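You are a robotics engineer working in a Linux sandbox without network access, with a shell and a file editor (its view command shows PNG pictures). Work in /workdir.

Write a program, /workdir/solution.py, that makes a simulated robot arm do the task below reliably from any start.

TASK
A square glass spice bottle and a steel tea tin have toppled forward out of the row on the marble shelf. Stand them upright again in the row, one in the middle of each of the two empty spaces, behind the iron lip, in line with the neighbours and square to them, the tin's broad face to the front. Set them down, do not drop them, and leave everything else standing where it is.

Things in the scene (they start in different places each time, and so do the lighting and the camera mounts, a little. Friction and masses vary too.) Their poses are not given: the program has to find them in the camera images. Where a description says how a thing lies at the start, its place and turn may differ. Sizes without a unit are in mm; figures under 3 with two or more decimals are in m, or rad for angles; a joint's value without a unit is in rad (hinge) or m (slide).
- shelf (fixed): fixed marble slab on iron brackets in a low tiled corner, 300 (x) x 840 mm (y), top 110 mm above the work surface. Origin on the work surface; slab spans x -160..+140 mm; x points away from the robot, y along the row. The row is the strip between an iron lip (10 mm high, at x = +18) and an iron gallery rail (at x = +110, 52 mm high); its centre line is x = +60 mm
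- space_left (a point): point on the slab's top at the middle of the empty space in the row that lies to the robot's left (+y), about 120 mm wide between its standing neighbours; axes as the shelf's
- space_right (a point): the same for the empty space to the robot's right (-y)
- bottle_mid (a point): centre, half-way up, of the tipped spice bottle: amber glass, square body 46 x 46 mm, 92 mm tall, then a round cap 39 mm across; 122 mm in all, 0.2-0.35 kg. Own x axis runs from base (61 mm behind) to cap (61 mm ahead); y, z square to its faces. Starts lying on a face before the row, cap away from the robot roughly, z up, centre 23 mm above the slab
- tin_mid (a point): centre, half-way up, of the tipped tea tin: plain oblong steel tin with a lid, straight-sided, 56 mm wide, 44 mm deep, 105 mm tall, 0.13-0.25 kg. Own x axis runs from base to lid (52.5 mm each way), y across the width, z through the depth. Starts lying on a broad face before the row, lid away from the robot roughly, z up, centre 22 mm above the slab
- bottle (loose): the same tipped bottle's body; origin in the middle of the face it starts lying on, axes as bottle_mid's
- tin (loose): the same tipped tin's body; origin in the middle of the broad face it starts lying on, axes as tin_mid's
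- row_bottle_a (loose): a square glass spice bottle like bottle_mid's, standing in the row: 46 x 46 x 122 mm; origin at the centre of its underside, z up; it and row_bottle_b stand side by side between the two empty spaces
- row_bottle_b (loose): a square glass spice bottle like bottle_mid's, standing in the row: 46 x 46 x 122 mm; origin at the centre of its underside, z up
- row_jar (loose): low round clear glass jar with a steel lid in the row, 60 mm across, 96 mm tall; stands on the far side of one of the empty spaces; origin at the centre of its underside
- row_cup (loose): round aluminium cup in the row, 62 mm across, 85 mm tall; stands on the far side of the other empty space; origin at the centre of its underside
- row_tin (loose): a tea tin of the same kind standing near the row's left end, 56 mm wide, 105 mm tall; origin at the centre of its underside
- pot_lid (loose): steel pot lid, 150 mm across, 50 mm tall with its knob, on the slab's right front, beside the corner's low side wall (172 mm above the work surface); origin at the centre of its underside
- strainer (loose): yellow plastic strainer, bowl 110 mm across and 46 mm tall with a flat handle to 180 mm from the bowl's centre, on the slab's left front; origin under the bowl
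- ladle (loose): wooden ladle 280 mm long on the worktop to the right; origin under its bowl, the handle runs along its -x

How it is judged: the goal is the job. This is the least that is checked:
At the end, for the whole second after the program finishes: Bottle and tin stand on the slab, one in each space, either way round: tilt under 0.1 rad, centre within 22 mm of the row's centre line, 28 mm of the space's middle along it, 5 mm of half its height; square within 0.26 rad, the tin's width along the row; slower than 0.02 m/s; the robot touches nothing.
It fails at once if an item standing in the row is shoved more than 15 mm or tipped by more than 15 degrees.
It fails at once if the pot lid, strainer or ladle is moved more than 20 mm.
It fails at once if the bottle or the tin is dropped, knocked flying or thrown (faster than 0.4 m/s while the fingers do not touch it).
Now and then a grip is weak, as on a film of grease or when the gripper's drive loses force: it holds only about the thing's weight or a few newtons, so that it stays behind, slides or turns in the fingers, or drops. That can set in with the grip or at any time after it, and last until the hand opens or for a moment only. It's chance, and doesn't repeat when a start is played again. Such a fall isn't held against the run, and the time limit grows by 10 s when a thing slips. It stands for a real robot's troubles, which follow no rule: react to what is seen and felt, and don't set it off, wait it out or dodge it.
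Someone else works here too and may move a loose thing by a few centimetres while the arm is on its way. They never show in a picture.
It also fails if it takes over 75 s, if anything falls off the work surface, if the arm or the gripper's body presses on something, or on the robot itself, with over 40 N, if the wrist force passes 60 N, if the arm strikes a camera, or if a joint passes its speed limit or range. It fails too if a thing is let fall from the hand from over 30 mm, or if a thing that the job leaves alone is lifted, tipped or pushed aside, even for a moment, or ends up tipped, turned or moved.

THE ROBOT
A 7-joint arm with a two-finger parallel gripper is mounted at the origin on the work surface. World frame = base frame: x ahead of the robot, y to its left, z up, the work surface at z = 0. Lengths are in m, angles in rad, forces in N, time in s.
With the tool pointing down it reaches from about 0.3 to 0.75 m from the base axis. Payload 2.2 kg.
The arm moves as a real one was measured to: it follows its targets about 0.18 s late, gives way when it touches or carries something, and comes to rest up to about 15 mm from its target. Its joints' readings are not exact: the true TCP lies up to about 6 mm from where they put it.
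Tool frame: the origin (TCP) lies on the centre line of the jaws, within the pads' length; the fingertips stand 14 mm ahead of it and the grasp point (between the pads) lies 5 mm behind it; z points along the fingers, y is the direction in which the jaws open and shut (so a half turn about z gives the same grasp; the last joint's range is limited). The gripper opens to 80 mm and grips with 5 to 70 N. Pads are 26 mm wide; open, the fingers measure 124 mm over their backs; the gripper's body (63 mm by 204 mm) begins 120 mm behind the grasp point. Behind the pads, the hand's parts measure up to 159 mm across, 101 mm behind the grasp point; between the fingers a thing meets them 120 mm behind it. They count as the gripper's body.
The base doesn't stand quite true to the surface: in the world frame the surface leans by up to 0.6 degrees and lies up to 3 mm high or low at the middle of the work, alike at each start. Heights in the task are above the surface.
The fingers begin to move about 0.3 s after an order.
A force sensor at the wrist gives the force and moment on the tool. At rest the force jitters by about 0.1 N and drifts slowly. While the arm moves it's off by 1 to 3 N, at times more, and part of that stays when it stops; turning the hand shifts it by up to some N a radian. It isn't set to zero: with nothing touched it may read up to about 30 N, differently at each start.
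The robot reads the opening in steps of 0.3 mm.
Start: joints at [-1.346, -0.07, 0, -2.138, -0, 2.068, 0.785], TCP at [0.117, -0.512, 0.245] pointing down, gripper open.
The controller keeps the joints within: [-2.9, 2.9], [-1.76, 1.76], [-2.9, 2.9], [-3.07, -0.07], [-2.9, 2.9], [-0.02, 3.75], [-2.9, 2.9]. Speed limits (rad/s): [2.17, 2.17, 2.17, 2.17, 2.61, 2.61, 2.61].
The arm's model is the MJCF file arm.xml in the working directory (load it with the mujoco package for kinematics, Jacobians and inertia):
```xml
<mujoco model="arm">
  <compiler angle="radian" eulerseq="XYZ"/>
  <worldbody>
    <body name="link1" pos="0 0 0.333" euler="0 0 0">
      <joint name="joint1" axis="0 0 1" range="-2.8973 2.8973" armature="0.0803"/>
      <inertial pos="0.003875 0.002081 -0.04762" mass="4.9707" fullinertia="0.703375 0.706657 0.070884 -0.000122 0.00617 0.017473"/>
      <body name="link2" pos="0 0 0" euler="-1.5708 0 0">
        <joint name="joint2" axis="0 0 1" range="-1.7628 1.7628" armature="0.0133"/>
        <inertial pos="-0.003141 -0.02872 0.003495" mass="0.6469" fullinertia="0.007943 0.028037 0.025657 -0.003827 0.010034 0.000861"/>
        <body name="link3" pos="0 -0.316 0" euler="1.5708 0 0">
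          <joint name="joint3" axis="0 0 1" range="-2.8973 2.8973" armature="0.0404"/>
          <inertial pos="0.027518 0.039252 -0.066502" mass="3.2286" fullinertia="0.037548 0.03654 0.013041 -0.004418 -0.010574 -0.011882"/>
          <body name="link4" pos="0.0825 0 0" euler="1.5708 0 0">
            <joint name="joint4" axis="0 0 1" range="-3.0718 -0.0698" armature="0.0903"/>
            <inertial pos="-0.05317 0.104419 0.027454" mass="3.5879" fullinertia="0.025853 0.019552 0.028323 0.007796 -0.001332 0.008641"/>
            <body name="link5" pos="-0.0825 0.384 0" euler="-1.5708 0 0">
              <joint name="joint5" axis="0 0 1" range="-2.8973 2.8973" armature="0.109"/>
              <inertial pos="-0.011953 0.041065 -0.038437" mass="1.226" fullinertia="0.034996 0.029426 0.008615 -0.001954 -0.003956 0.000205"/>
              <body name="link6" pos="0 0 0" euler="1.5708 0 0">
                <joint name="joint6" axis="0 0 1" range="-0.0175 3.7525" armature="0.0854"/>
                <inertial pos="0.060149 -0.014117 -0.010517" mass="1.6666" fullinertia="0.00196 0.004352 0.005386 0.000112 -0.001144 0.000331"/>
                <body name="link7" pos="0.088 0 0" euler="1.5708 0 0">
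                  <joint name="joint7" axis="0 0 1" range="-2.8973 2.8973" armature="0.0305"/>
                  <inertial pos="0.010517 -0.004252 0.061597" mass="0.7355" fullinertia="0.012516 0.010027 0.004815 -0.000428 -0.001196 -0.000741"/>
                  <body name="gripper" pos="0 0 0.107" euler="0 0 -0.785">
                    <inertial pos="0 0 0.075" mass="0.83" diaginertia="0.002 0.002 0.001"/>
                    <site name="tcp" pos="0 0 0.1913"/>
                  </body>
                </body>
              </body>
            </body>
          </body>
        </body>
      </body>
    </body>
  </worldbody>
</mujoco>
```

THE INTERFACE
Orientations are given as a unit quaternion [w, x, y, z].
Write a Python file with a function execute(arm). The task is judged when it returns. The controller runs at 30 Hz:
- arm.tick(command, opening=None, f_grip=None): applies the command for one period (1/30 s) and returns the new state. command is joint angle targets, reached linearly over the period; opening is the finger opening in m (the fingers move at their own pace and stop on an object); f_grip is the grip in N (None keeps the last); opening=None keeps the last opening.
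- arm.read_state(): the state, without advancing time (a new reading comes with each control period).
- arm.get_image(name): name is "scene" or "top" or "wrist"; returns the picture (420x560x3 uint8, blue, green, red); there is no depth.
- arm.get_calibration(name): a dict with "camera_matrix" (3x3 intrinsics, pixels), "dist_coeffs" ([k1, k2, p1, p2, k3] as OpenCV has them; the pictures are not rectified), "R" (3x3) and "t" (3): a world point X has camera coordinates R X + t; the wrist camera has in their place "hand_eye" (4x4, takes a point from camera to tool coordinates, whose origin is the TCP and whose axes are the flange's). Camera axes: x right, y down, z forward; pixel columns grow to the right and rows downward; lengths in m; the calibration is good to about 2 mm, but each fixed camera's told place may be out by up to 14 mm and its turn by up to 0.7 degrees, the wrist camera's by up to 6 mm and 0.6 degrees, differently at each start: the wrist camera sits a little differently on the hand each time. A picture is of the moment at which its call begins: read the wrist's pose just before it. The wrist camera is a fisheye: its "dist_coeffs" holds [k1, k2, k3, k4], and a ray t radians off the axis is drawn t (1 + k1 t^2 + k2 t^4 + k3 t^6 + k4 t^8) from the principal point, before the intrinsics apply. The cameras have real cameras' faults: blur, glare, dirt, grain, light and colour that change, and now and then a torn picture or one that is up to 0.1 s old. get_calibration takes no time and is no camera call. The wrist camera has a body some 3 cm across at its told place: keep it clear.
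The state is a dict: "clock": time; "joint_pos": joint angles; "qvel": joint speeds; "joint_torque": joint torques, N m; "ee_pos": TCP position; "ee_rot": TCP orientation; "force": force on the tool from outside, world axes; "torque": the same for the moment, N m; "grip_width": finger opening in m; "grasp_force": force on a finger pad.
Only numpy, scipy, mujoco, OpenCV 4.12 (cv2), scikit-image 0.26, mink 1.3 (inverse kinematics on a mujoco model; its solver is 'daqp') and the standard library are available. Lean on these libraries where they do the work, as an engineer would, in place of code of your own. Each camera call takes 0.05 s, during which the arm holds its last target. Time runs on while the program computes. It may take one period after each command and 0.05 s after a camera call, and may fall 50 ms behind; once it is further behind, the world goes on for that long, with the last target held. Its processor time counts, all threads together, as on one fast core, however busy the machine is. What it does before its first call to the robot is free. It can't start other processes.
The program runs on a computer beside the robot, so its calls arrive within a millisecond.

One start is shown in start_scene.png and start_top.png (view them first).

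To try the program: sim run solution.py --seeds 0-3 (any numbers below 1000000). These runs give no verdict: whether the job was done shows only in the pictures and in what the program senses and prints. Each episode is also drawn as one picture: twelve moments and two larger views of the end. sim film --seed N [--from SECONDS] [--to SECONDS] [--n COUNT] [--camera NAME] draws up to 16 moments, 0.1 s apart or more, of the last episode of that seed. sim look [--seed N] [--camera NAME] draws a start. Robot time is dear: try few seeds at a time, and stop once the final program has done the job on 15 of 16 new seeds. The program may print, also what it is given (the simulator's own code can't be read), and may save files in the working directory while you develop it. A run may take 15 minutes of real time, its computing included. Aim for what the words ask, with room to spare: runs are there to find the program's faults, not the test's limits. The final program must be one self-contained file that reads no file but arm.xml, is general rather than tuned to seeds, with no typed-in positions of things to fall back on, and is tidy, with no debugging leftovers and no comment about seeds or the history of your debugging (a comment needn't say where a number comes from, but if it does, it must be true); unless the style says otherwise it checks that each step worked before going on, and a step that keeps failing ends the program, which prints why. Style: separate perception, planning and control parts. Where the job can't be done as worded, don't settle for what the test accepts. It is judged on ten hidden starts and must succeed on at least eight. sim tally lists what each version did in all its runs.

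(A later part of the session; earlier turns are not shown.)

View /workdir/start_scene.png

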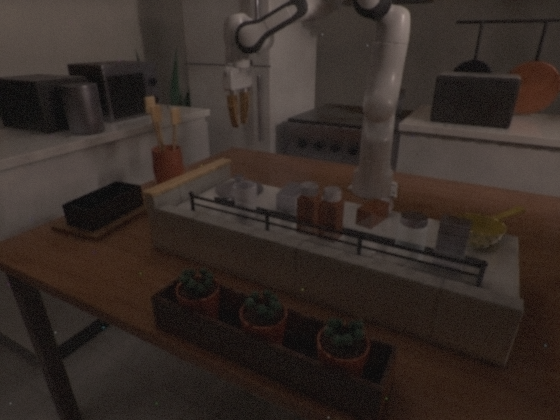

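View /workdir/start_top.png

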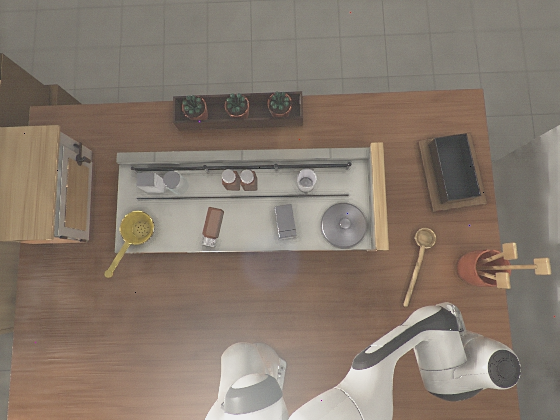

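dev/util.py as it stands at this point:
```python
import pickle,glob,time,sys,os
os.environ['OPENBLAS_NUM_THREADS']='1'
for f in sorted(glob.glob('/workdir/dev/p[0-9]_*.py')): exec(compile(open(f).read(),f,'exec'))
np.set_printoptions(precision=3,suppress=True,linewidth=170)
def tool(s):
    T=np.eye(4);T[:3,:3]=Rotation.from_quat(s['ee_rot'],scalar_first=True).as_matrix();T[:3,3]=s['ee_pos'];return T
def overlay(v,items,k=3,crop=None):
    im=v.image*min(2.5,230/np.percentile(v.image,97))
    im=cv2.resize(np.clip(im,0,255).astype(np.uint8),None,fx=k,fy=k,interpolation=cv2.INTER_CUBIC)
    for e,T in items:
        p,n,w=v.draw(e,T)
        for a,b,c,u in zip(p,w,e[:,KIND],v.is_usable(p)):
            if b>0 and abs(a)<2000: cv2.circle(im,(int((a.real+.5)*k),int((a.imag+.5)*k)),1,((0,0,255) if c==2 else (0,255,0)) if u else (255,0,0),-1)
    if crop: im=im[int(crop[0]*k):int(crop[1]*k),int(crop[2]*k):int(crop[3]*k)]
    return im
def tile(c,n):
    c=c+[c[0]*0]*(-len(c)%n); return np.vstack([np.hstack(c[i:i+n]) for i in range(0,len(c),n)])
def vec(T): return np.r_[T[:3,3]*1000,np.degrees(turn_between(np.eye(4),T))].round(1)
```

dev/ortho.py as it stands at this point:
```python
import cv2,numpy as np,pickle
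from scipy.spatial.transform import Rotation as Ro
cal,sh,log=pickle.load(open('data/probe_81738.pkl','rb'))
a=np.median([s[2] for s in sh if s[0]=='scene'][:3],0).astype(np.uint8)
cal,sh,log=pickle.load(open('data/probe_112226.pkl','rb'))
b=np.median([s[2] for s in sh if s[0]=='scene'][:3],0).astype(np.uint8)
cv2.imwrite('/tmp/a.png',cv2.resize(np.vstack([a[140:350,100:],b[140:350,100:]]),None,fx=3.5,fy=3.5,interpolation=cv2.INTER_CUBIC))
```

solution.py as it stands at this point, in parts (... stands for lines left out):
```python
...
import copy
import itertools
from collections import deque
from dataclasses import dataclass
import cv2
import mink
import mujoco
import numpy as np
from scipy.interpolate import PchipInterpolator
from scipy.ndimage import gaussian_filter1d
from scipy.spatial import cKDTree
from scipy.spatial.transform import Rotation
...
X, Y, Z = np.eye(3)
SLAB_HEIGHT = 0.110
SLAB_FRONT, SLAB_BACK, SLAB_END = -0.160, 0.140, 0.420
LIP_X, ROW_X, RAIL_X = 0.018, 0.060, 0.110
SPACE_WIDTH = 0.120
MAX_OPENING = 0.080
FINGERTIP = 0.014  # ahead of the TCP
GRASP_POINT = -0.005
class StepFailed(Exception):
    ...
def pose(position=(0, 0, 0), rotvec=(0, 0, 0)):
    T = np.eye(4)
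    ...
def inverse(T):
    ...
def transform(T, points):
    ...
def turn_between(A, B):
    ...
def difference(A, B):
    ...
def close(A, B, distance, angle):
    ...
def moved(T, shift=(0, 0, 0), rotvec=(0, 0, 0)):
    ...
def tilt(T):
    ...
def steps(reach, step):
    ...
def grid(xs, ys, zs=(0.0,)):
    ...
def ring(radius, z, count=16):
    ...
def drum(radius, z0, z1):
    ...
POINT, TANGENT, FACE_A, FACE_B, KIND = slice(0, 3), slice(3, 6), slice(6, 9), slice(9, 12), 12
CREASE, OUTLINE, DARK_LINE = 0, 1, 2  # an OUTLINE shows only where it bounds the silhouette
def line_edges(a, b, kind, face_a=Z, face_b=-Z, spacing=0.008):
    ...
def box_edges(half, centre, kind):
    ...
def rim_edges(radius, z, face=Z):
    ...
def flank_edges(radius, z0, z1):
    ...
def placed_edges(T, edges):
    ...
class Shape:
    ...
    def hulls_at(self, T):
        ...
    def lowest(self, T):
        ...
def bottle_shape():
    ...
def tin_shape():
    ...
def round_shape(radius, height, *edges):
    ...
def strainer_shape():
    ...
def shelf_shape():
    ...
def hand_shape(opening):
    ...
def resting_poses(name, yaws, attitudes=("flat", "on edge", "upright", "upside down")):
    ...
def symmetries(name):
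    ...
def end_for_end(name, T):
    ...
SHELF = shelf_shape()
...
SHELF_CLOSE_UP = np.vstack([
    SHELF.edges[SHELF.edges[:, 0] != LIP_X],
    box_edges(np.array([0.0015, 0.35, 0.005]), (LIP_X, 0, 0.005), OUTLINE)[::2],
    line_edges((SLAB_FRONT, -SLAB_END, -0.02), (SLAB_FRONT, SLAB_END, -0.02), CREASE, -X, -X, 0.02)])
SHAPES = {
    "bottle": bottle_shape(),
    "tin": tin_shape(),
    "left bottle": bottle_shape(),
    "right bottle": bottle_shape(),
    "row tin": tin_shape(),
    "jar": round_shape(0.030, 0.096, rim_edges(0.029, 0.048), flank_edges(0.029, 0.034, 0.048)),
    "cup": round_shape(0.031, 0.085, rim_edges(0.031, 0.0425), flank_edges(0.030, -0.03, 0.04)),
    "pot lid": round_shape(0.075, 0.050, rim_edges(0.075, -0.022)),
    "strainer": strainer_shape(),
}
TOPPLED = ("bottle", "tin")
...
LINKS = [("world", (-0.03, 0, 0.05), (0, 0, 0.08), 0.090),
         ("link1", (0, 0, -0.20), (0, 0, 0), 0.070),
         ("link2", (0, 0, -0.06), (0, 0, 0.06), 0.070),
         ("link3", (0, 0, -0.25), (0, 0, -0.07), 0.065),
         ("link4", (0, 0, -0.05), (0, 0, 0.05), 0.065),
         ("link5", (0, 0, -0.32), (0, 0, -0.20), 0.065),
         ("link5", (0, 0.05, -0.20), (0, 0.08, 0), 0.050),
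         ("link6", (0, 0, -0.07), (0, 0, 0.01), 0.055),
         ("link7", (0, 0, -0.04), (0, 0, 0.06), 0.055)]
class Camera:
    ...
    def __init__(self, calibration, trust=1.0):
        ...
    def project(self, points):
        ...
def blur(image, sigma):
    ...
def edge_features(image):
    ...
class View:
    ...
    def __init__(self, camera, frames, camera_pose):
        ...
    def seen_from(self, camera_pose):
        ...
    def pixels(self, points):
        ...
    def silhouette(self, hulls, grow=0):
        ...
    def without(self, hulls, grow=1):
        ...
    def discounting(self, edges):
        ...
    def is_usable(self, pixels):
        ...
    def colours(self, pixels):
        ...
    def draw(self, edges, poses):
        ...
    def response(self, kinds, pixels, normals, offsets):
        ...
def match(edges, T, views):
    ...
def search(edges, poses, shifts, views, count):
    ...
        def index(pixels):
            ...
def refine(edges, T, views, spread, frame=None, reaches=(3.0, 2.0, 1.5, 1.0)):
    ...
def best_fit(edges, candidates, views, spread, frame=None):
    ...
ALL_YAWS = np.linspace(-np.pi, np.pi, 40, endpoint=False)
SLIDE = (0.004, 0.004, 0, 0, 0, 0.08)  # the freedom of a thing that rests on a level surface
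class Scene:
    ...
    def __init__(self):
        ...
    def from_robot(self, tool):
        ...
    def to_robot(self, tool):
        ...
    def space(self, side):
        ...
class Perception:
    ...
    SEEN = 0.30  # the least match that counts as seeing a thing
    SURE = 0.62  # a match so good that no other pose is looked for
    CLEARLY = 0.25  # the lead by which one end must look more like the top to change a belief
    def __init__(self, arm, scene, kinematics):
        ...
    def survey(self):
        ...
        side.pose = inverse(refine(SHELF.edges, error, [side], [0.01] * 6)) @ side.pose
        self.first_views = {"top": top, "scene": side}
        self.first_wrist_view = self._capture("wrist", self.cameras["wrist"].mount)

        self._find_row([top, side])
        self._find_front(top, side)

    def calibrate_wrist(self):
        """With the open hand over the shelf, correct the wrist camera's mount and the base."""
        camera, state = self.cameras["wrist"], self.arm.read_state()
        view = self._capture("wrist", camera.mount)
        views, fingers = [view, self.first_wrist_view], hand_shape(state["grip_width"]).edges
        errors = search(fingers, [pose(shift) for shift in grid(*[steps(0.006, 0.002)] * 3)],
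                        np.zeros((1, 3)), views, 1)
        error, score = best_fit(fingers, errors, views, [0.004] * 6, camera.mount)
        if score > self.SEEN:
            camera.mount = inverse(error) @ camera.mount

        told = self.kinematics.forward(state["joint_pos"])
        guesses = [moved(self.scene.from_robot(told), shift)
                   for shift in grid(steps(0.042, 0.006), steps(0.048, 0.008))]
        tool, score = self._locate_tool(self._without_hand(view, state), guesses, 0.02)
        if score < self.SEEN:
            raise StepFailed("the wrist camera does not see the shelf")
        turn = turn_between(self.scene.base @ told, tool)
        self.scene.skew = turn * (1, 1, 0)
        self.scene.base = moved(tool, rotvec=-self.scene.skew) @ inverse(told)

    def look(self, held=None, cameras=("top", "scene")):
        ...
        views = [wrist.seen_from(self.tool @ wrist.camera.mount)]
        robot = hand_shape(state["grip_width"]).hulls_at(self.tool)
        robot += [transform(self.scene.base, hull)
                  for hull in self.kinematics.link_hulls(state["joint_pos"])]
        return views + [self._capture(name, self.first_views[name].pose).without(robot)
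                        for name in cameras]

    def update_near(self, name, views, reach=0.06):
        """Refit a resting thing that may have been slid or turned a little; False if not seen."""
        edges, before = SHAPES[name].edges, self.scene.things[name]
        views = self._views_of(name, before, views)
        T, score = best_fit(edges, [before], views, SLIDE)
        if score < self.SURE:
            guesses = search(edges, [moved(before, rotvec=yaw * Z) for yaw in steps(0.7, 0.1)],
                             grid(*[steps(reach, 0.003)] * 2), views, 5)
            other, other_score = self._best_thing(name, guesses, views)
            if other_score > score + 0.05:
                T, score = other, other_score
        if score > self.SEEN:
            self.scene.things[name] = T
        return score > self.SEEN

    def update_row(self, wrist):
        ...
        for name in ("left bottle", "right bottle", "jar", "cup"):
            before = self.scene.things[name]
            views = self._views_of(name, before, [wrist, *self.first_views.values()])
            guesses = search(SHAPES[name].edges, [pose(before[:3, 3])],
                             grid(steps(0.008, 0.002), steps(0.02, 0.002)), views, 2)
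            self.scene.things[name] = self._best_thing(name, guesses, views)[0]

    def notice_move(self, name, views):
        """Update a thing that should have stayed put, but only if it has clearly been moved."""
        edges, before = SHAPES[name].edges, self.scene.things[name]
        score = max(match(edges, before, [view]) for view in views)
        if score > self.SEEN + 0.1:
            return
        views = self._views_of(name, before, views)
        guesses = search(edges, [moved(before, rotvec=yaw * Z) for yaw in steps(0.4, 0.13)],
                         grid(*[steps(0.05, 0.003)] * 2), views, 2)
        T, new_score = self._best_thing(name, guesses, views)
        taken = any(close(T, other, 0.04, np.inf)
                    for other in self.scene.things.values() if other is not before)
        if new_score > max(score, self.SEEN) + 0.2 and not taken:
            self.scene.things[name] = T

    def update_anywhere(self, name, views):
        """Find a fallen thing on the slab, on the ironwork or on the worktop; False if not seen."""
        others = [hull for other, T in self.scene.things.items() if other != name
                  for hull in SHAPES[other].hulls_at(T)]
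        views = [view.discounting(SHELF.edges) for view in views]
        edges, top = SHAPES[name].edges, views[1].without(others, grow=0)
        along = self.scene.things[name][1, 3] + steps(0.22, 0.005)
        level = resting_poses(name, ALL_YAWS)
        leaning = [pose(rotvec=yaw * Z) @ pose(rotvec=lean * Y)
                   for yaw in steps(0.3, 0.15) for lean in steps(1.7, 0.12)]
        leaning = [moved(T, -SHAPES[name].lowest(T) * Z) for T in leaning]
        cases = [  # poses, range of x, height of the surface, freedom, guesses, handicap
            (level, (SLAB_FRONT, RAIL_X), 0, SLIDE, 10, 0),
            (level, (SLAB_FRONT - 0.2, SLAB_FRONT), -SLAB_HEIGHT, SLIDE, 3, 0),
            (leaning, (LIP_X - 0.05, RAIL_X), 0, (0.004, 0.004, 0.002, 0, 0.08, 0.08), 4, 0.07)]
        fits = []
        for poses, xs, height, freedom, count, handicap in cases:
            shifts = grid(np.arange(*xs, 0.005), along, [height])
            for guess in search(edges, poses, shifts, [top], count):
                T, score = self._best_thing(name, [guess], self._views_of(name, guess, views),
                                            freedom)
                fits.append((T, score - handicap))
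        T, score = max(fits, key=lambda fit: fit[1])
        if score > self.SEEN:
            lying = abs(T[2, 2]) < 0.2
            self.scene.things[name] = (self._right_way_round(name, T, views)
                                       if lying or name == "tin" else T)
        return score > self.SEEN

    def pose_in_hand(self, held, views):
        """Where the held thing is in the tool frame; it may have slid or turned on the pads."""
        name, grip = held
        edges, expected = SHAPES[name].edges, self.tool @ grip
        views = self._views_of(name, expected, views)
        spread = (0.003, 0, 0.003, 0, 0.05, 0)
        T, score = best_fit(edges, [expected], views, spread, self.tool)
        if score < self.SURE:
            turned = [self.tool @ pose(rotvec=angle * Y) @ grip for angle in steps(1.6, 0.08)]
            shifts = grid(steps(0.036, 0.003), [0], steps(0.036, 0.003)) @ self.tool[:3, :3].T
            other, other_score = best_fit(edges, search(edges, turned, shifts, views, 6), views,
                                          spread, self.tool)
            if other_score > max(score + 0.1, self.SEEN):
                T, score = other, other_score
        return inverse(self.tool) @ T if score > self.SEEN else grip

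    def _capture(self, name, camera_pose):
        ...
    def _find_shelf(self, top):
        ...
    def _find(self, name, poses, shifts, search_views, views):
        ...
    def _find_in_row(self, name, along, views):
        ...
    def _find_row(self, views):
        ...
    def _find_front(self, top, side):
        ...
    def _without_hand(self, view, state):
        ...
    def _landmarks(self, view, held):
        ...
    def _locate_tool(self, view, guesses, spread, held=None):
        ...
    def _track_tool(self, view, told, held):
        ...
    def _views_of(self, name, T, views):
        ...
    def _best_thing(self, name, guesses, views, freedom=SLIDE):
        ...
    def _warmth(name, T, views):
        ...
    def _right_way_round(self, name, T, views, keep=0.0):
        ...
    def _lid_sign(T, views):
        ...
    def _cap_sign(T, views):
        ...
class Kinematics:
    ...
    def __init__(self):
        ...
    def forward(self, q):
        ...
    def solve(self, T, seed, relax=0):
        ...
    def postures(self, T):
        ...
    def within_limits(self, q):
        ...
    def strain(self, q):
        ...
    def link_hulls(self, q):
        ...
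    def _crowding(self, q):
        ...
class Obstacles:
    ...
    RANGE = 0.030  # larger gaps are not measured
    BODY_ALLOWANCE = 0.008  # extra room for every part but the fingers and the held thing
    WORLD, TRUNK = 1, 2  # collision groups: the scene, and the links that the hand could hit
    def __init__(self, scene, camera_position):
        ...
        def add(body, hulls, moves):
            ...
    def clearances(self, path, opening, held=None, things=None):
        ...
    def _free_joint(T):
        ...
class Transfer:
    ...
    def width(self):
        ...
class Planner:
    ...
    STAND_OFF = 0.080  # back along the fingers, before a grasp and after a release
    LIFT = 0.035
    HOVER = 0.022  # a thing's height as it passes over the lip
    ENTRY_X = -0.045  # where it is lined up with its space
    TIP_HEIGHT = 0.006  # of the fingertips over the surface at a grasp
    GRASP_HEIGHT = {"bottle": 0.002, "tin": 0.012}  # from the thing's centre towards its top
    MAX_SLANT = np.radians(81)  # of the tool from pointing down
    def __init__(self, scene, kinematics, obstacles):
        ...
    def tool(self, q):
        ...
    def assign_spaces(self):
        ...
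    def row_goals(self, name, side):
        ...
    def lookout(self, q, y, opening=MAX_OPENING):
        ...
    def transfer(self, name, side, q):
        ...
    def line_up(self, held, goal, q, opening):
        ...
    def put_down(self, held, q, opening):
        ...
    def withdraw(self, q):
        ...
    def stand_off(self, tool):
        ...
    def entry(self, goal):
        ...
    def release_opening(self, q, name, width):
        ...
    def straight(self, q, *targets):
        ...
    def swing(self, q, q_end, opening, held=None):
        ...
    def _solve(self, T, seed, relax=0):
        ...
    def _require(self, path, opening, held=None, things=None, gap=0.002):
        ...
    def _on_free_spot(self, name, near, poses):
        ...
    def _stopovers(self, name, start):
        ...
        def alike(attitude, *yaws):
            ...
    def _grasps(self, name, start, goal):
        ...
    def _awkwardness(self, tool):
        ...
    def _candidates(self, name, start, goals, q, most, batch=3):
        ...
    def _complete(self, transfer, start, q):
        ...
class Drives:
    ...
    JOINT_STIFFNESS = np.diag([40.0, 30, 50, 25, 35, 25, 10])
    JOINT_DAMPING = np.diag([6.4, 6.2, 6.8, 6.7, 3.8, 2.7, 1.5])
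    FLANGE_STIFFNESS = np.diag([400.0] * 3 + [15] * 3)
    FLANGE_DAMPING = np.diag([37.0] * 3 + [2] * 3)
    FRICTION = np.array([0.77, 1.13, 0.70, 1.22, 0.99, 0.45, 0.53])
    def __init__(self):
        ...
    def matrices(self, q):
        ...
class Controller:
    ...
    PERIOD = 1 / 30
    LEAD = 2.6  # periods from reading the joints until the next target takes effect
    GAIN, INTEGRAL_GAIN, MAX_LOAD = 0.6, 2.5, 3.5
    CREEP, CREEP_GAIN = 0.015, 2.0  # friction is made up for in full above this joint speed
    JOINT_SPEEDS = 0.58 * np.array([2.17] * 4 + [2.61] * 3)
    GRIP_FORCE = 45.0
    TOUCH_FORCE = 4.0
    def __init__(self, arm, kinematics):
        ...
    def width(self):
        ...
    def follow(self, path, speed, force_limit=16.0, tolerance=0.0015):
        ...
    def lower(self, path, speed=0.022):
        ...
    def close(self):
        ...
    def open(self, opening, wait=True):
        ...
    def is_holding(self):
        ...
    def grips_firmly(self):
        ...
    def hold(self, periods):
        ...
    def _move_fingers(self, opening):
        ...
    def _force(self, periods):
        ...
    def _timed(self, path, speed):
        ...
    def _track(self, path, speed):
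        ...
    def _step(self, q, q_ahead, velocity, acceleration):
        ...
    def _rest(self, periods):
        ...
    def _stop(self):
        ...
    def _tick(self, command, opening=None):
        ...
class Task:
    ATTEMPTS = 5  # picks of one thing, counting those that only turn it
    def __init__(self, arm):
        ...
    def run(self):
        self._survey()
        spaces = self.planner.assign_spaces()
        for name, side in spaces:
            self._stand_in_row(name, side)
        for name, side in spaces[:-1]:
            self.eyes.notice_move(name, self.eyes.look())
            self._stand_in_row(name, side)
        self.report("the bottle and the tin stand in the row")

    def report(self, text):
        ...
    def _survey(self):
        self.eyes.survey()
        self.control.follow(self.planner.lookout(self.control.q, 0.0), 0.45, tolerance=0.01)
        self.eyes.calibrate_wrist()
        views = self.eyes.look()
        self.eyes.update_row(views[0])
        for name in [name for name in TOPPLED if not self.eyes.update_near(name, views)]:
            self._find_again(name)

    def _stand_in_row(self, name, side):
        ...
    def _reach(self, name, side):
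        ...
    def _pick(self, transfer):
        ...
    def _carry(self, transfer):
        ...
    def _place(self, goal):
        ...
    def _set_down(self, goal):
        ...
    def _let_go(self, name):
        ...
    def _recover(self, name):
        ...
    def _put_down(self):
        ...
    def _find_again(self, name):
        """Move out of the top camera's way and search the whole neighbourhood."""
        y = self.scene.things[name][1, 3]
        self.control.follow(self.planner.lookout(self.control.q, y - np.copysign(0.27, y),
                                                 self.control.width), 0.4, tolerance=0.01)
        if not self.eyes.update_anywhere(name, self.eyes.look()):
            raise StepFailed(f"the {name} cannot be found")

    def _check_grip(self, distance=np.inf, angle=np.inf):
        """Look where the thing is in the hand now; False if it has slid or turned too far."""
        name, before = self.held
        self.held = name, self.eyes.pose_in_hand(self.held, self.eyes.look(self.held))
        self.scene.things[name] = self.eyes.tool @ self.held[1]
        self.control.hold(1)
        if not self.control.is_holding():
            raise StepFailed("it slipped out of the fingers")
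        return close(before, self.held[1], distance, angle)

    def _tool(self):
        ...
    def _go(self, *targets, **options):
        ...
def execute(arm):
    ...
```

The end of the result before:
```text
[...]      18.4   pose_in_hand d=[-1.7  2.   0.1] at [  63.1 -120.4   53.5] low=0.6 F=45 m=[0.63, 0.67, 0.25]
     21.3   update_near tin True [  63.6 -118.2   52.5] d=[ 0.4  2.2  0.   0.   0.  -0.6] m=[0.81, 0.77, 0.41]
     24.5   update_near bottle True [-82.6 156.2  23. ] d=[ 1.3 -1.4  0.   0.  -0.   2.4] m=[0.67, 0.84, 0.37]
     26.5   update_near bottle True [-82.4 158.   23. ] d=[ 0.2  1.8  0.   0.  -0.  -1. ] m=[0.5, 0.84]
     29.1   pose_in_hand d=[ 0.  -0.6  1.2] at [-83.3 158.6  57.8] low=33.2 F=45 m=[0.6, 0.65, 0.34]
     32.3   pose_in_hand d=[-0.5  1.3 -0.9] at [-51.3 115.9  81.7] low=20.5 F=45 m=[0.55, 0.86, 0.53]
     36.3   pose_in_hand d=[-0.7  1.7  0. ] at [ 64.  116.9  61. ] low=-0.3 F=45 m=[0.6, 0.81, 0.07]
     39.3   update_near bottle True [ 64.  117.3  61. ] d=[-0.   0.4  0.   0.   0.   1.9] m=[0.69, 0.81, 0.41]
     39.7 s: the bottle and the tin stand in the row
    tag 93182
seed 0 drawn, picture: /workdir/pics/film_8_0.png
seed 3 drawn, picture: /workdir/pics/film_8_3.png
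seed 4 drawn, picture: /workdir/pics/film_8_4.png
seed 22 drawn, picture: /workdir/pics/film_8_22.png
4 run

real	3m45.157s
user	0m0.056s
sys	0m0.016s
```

```bash
cd /workdir; cat > dev/rp.py <<'E'
from util import *
K=Kinematics()
class Fake:
    def get_calibration(s,n): return s.cal[n]
    def get_image(s,n): return s.ims.pop(0)
    def read_state(s): return s.st
def replay(tag):
    R=pickle.load(open(f'/workdir/data/run_{tag}.pkl','rb'));a=Fake();a.cal=R['cal'];S=Scene();P=Perception(a,S,K);V=None
    for c in R['calls']:
        a.ims=[i for e in c['ims'] for i in [cv2.imdecode(e,1)]*3];a.st=c['state'];S.things=dict(c['things'])
        if c['name'] in('survey','calibrate_wrist'): getattr(P,c['name'])()
        if c['name']=='look': V=P.look(*c['args'],**c['kw'])
        yield c,P,V
def show(V,e,T):
    o=[]
    for v in V:
        k=3 if v.camera.fisheye else 5;p=v.pixels(T[None,:3,3])[0];h=240//k;x,y=int(np.clip(p.real,h,560-h)),int(np.clip(p.imag,h,420-h));o.append(overlay(v,[(e,T)],k,(y-h,y+h,x-h,x+h)))
    return o+[o[0]*0]*(3-len(o))
def track(tag):
    R=pickle.load(open(f'/workdir/data/run_{tag}.pkl','rb'));sg=R['segs']
    for (i,path,v),j in zip(sg,[s[0] for s in sg[1:]]+[None]):
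        pp=np.array([K.forward(q)[:3,3] for q in PchipInterpolator(np.arange(len(path)),path)(np.linspace(0,len(path)-1,500))]);st=[s for _,s in R['ticks'][i:j]];x=np.array([s['ee_pos'] for s in st]);F=np.array([s['force'] for s in st])
        d=x-pp[cKDTree(pp).query(x)[1]];dF=max([np.linalg.norm(F[k-2:k+1].mean(0)-F[max(k-15,0)]) for k in range(2,len(F))])
        print(f"{st[0]['clock']:5.1f} v={v} T={len(x)/30:.1f} dev",(abs(d).max(0)*1000).round(1),'end',((x[-1]-pp[-1])*1000).round(1),'dF',dF.round(1),'dq',abs(np.diff(path,axis=0)).max().round(2),path[-1].round(2))
if __name__=='__main__':
    out=[];ts=[float(x) for x in sys.argv[2:]]
    if not ts: track(sys.argv[1]);exit()
    for c,P,V in replay(sys.argv[1]):
        if any(abs(c['state']['clock']-t)<.06 for t in ts):
            if c['name']=='pose_in_hand': out+=show(V,SHAPES[c['args'][0][0]].edges,P.tool@c['r'])
            if c['name'] in('update_near','update_anywhere','notice_move'): out+=show(V,SHAPES[c['args'][0]].edges,c['after'][c['args'][0]])
    cv2.imwrite('/tmp/a.png',tile(out,3))
E
python3 dev/rp.py 112226; python3 dev/rp.py 99862; python3 dev/rp.py 112226 14.3 18.6 22.7
```

View /tmp/a.png

```text
  1.4 v=0.45 T=2.4 dev [2.7 2.2 1.2] end [-0.5 -1.5 -0.1] dF 5.2 dq 0.11 [-0.09 -0.47 -0.   -2.39 -0.    1.92  0.76]
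  4.6 v=0.35 T=1.8 dev [0.8 1.5 1. ] end [-0.2 -0.9  0.8] dF 7.2 dq 0.09 [ 0.75 -0.37 -0.1  -2.83 -1.14  2.   -0.01]
  6.9 v=0.09 T=2.4 dev [0.6 1.  0.9] end [-0.7  0.1 -0.4] dF 1.7 dq 0.05 [ 0.63 -0.19 -0.21 -2.79 -1.38  2.16  0.11]
  9.6 v=0.07 T=1.3 dev [0.8 0.6 0.4] end [ 0.8 -0.1 -0.1] dF 4.5 dq 0.04 [ 0.64 -0.3  -0.2  -2.8  -1.31  2.11 -0.  ]
 11.4 v=0.25 T=2.5 dev [1.8 1.  1.6] end [-0.9 -0.  -0.7] dF 7.5 dq 0.14 [ 0.56 -0.43 -0.53 -2.8  -1.38  2.87  2.11]
 14.4 v=0.11 T=1.9 dev [0.9 1.2 0.7] end [-0.3 -0.3 -0.6] dF 2.4 dq 0.06 [ 0.65 -0.08 -0.63 -2.51 -1.16  3.04  1.94]
 16.3 v=0.022 T=1.9 dev [3.  1.6 0.1] end [2.9 1.8 7.9] dF 5.4 dq 0.11 [ 0.62  0.03 -0.63 -2.46 -1.41  3.12  2.21]
 18.7 v=0.08 T=1.6 dev [1.  1.7 1. ] end [0.1 0.1 0.3] dF 3.3 dq 0.31 [ 0.79 -0.13 -0.67 -2.45 -0.42  2.74  1.28]
 20.4 v=0.022 T=2.6 dev [3.4 0.8 0.3] end [3.3 0.6 6.2] dF 4.9 dq 0.03 [ 0.8  -0.05 -0.68 -2.48 -0.38  2.84  1.27]
 23.5 v=0.09 T=1.7 dev [1.7 1.2 0.8] end [0.6 0.  0.6] dF 1.9 dq 0.05 [ 0.75 -0.32 -0.6  -2.49 -0.54  2.59  1.37]
 25.9 v=0.35 T=2.3 dev [2.  1.9 2. ] end [-0.2  0.1 -0.8] dF 3.6 dq 0.14 [-0.38 -0.39 -0.41 -2.72 -2.32  3.52  2.44]
 28.6 v=0.09 T=2.5 dev [1.2 0.8 0.8] end [-0.3  0.1 -0.6] dF 1.9 dq 0.25 [ 0.6  -0.45 -1.35 -2.74 -2.08  3.14  2.06]
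 31.5 v=0.07 T=1.4 dev [2.1 2.4 0.6] end [-0.5  0.9 -2.1] dF 4.9 dq 0.3 [-0.04 -0.26 -0.7  -2.72 -1.98  3.4   2.1 ]
 33.3 v=0.25 T=3.1 dev [0.7 0.9 2.1] end [-0.2  0.3  0. ] dF 6.0 dq 0.17 [ 0.67 -0.8  -1.45 -2.69 -2.47  3.01 -0.9 ]
 36.9 v=0.11 T=1.9 dev [0.4 1.2 1.5] end [0.1 1.1 0.3] dF 1.7 dq 0.07 [ 1.13 -0.71 -1.64 -2.42 -2.32  2.96 -0.88]
 38.8 v=0.022 T=2.4 dev [2.9 1.4 0.3] end [ 2.9  1.4 11.5] dF 5.8 dq 0.04 [ 1.19 -0.81 -1.72 -2.43 -2.43  2.89 -0.87]
 41.7 v=0.09 T=1.7 dev [0.6 0.7 0.7] end [ 0.1 -0.  -0. ] dF 2.1 dq 0.08 [ 0.76 -0.66 -1.39 -2.58 -2.31  3.07 -0.89]
  1.4 v=0.45 T=2.6 dev [2.8 1.9 1.2] end [-0.9  0.2 -0.3] dF 4.9 dq 0.13 [ 0.14 -0.27  0.02 -2.21  0.    1.94  1.  ]
  4.9 v=0.35 T=2.9 dev [2.1 1.4 1.1] end [-0.5 -0.2 -1.1] dF 3.4 dq 0.17 [-0.83 -0.53  1.31 -2.68  2.24  3.3  -0.58]
  8.3 v=0.09 T=2.3 dev [1.  0.7 1.1] end [-0.3 -0.6  0.1] dF 1.3 dq 0.1 [-1.33 -0.72  1.7  -2.57  2.32  3.04 -0.57]
 10.9 v=0.07 T=1.3 dev [1.5 1.1 0. ] end [-1.4 -0.3 -1.7] dF 3.8 dq 0.05 [-1.22 -0.57  1.57 -2.56  2.2   3.17 -0.57]
 12.6 v=0.25 T=2.8 dev [1.4 0.7 1.8] end [-0.5 -0.1 -0.4] dF 4.3 dq 0.16 [-0.97 -0.19  1.02 -2.49  2.25  3.09  1.82]
 16.3 v=0.15 T=1.4 dev [1.4 1.3 2.9] end [-0.5 -0.2  0.5] dF 2.5 dq 0.05 [-0.92 -0.39  0.96 -2.66  2.27  2.92  1.88]
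 17.8 v=0.022 T=2.4 dev [3.8 1.4 0.5] end [ 3.8 -1.3 11.3] dF 6.0 dq 0.07 [-1.12 -0.35  1.14 -2.65  2.46  2.87  1.69]
 20.7 v=0.09 T=1.7 dev [0.3 1.5 0.4] end [0.2 0.2 0.1] dF 1.6 dq 0.1 [-0.55 -0.62  0.66 -2.87  2.01  2.95  2.2 ]
 22.9 v=0.35 T=2.5 dev [0.9 1.9 1.2] end [-0.4  0.7  0. ] dF 5.5 dq 0.14 [-0.13 -0.08  0.02 -2.14 -0.03  2.06  0.69]
 25.8 v=0.09 T=2.6 dev [0.4 1.  0.2] end [0.3 0.8 0.3] dF 1.6 dq 0.04 [-0.14  0.01  0.02 -2.25 -0.04  2.27  0.72]
 28.7 v=0.07 T=1.3 dev [1.2 0.8 0. ] end [-0.6 -0.1 -0.8] dF 3.2 dq 0.03 [-0.14 -0.03  0.02 -2.21 -0.04  2.18  0.72]
 30.5 v=0.25 T=1.3 dev [1.9 1.9 2.3] end [ 0.3 -0.5 -1. ] dF 2.4 dq 0.01 [-0.09  0.05  0.01 -2.15 -0.04  2.2   0.75]
 32.3 v=0.11 T=2.0 dev [0.2 1.2 1.5] end [-0.  -0.3 -0.8] dF 1.9 dq 0.06 [-0.09  0.36  0.01 -1.71 -0.04  2.07  0.75]
 34.3 v=0.022 T=2.5 dev [1.3 0.3 0. ] end [1.2 0.1 7.3] dF 5.6 dq 0.02 [-0.09  0.39  0.01 -1.74 -0.04  2.13  0.75]
 37.2 v=0.09 T=1.7 dev [0.7 1.6 0.1] end [-0.3 -1.5 -0.2] dF 1.4 dq 0.03 [-0.09  0.32  0.01 -1.62 -0.04  1.95  0.74]
 39.6 v=0.35 T=2.3 dev [1.5 2.6 2.2] end [ 0.7 -1.2  0.3] dF 3.8 dq 0.13 [ 1.06 -0.26 -0.46 -2.61 -1.22  2.62  2.38]
 42.3 v=0.09 T=2.4 dev [0.6 1.2 0.5] end [-0.5  0.2 -0.4] dF 1.8 dq 0.05 [ 1.01  0.06 -0.52 -2.45 -1.36  2.82  2.58]
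 45.0 v=0.07 T=1.3 dev [0.6 1.4 0.5] end [ 0.6 -0.5 -0.1] dF 2.7 dq 0.05 [ 1.02 -0.03 -0.51 -2.46 -1.24  2.75  2.44]
 46.7 v=0.25 T=2.8 dev [1.1 0.8 0.7] end [-0.8  0.6 -0.6] dF 5.1 dq 0.16 [ 0.86 -0.12 -0.51 -2.53 -2.    2.74 -0.15]
 50.0 v=0.11 T=2.0 dev [0.8 1.  0.8] end [-0.4  0.5 -0.7] dF 1.5 dq 0.05 [ 0.8   0.21 -0.56 -2.16 -2.01  2.96 -0.1 ]
 52.0 v=0.022 T=2.5 dev [1.9 1.  0. ] end [1.9 0.7 8.8] dF 4.8 dq 0.06 [ 0.77  0.28 -0.51 -2.13 -2.16  2.95  0.08]
 55.1 v=0.09 T=1.7 dev [1.1 0.7 1.4] end [ 0.2 -0.5  0.6] dF 1.2 dq 0.05 [ 0.85 -0.03 -0.55 -2.38 -1.94  2.83 -0.22]
```

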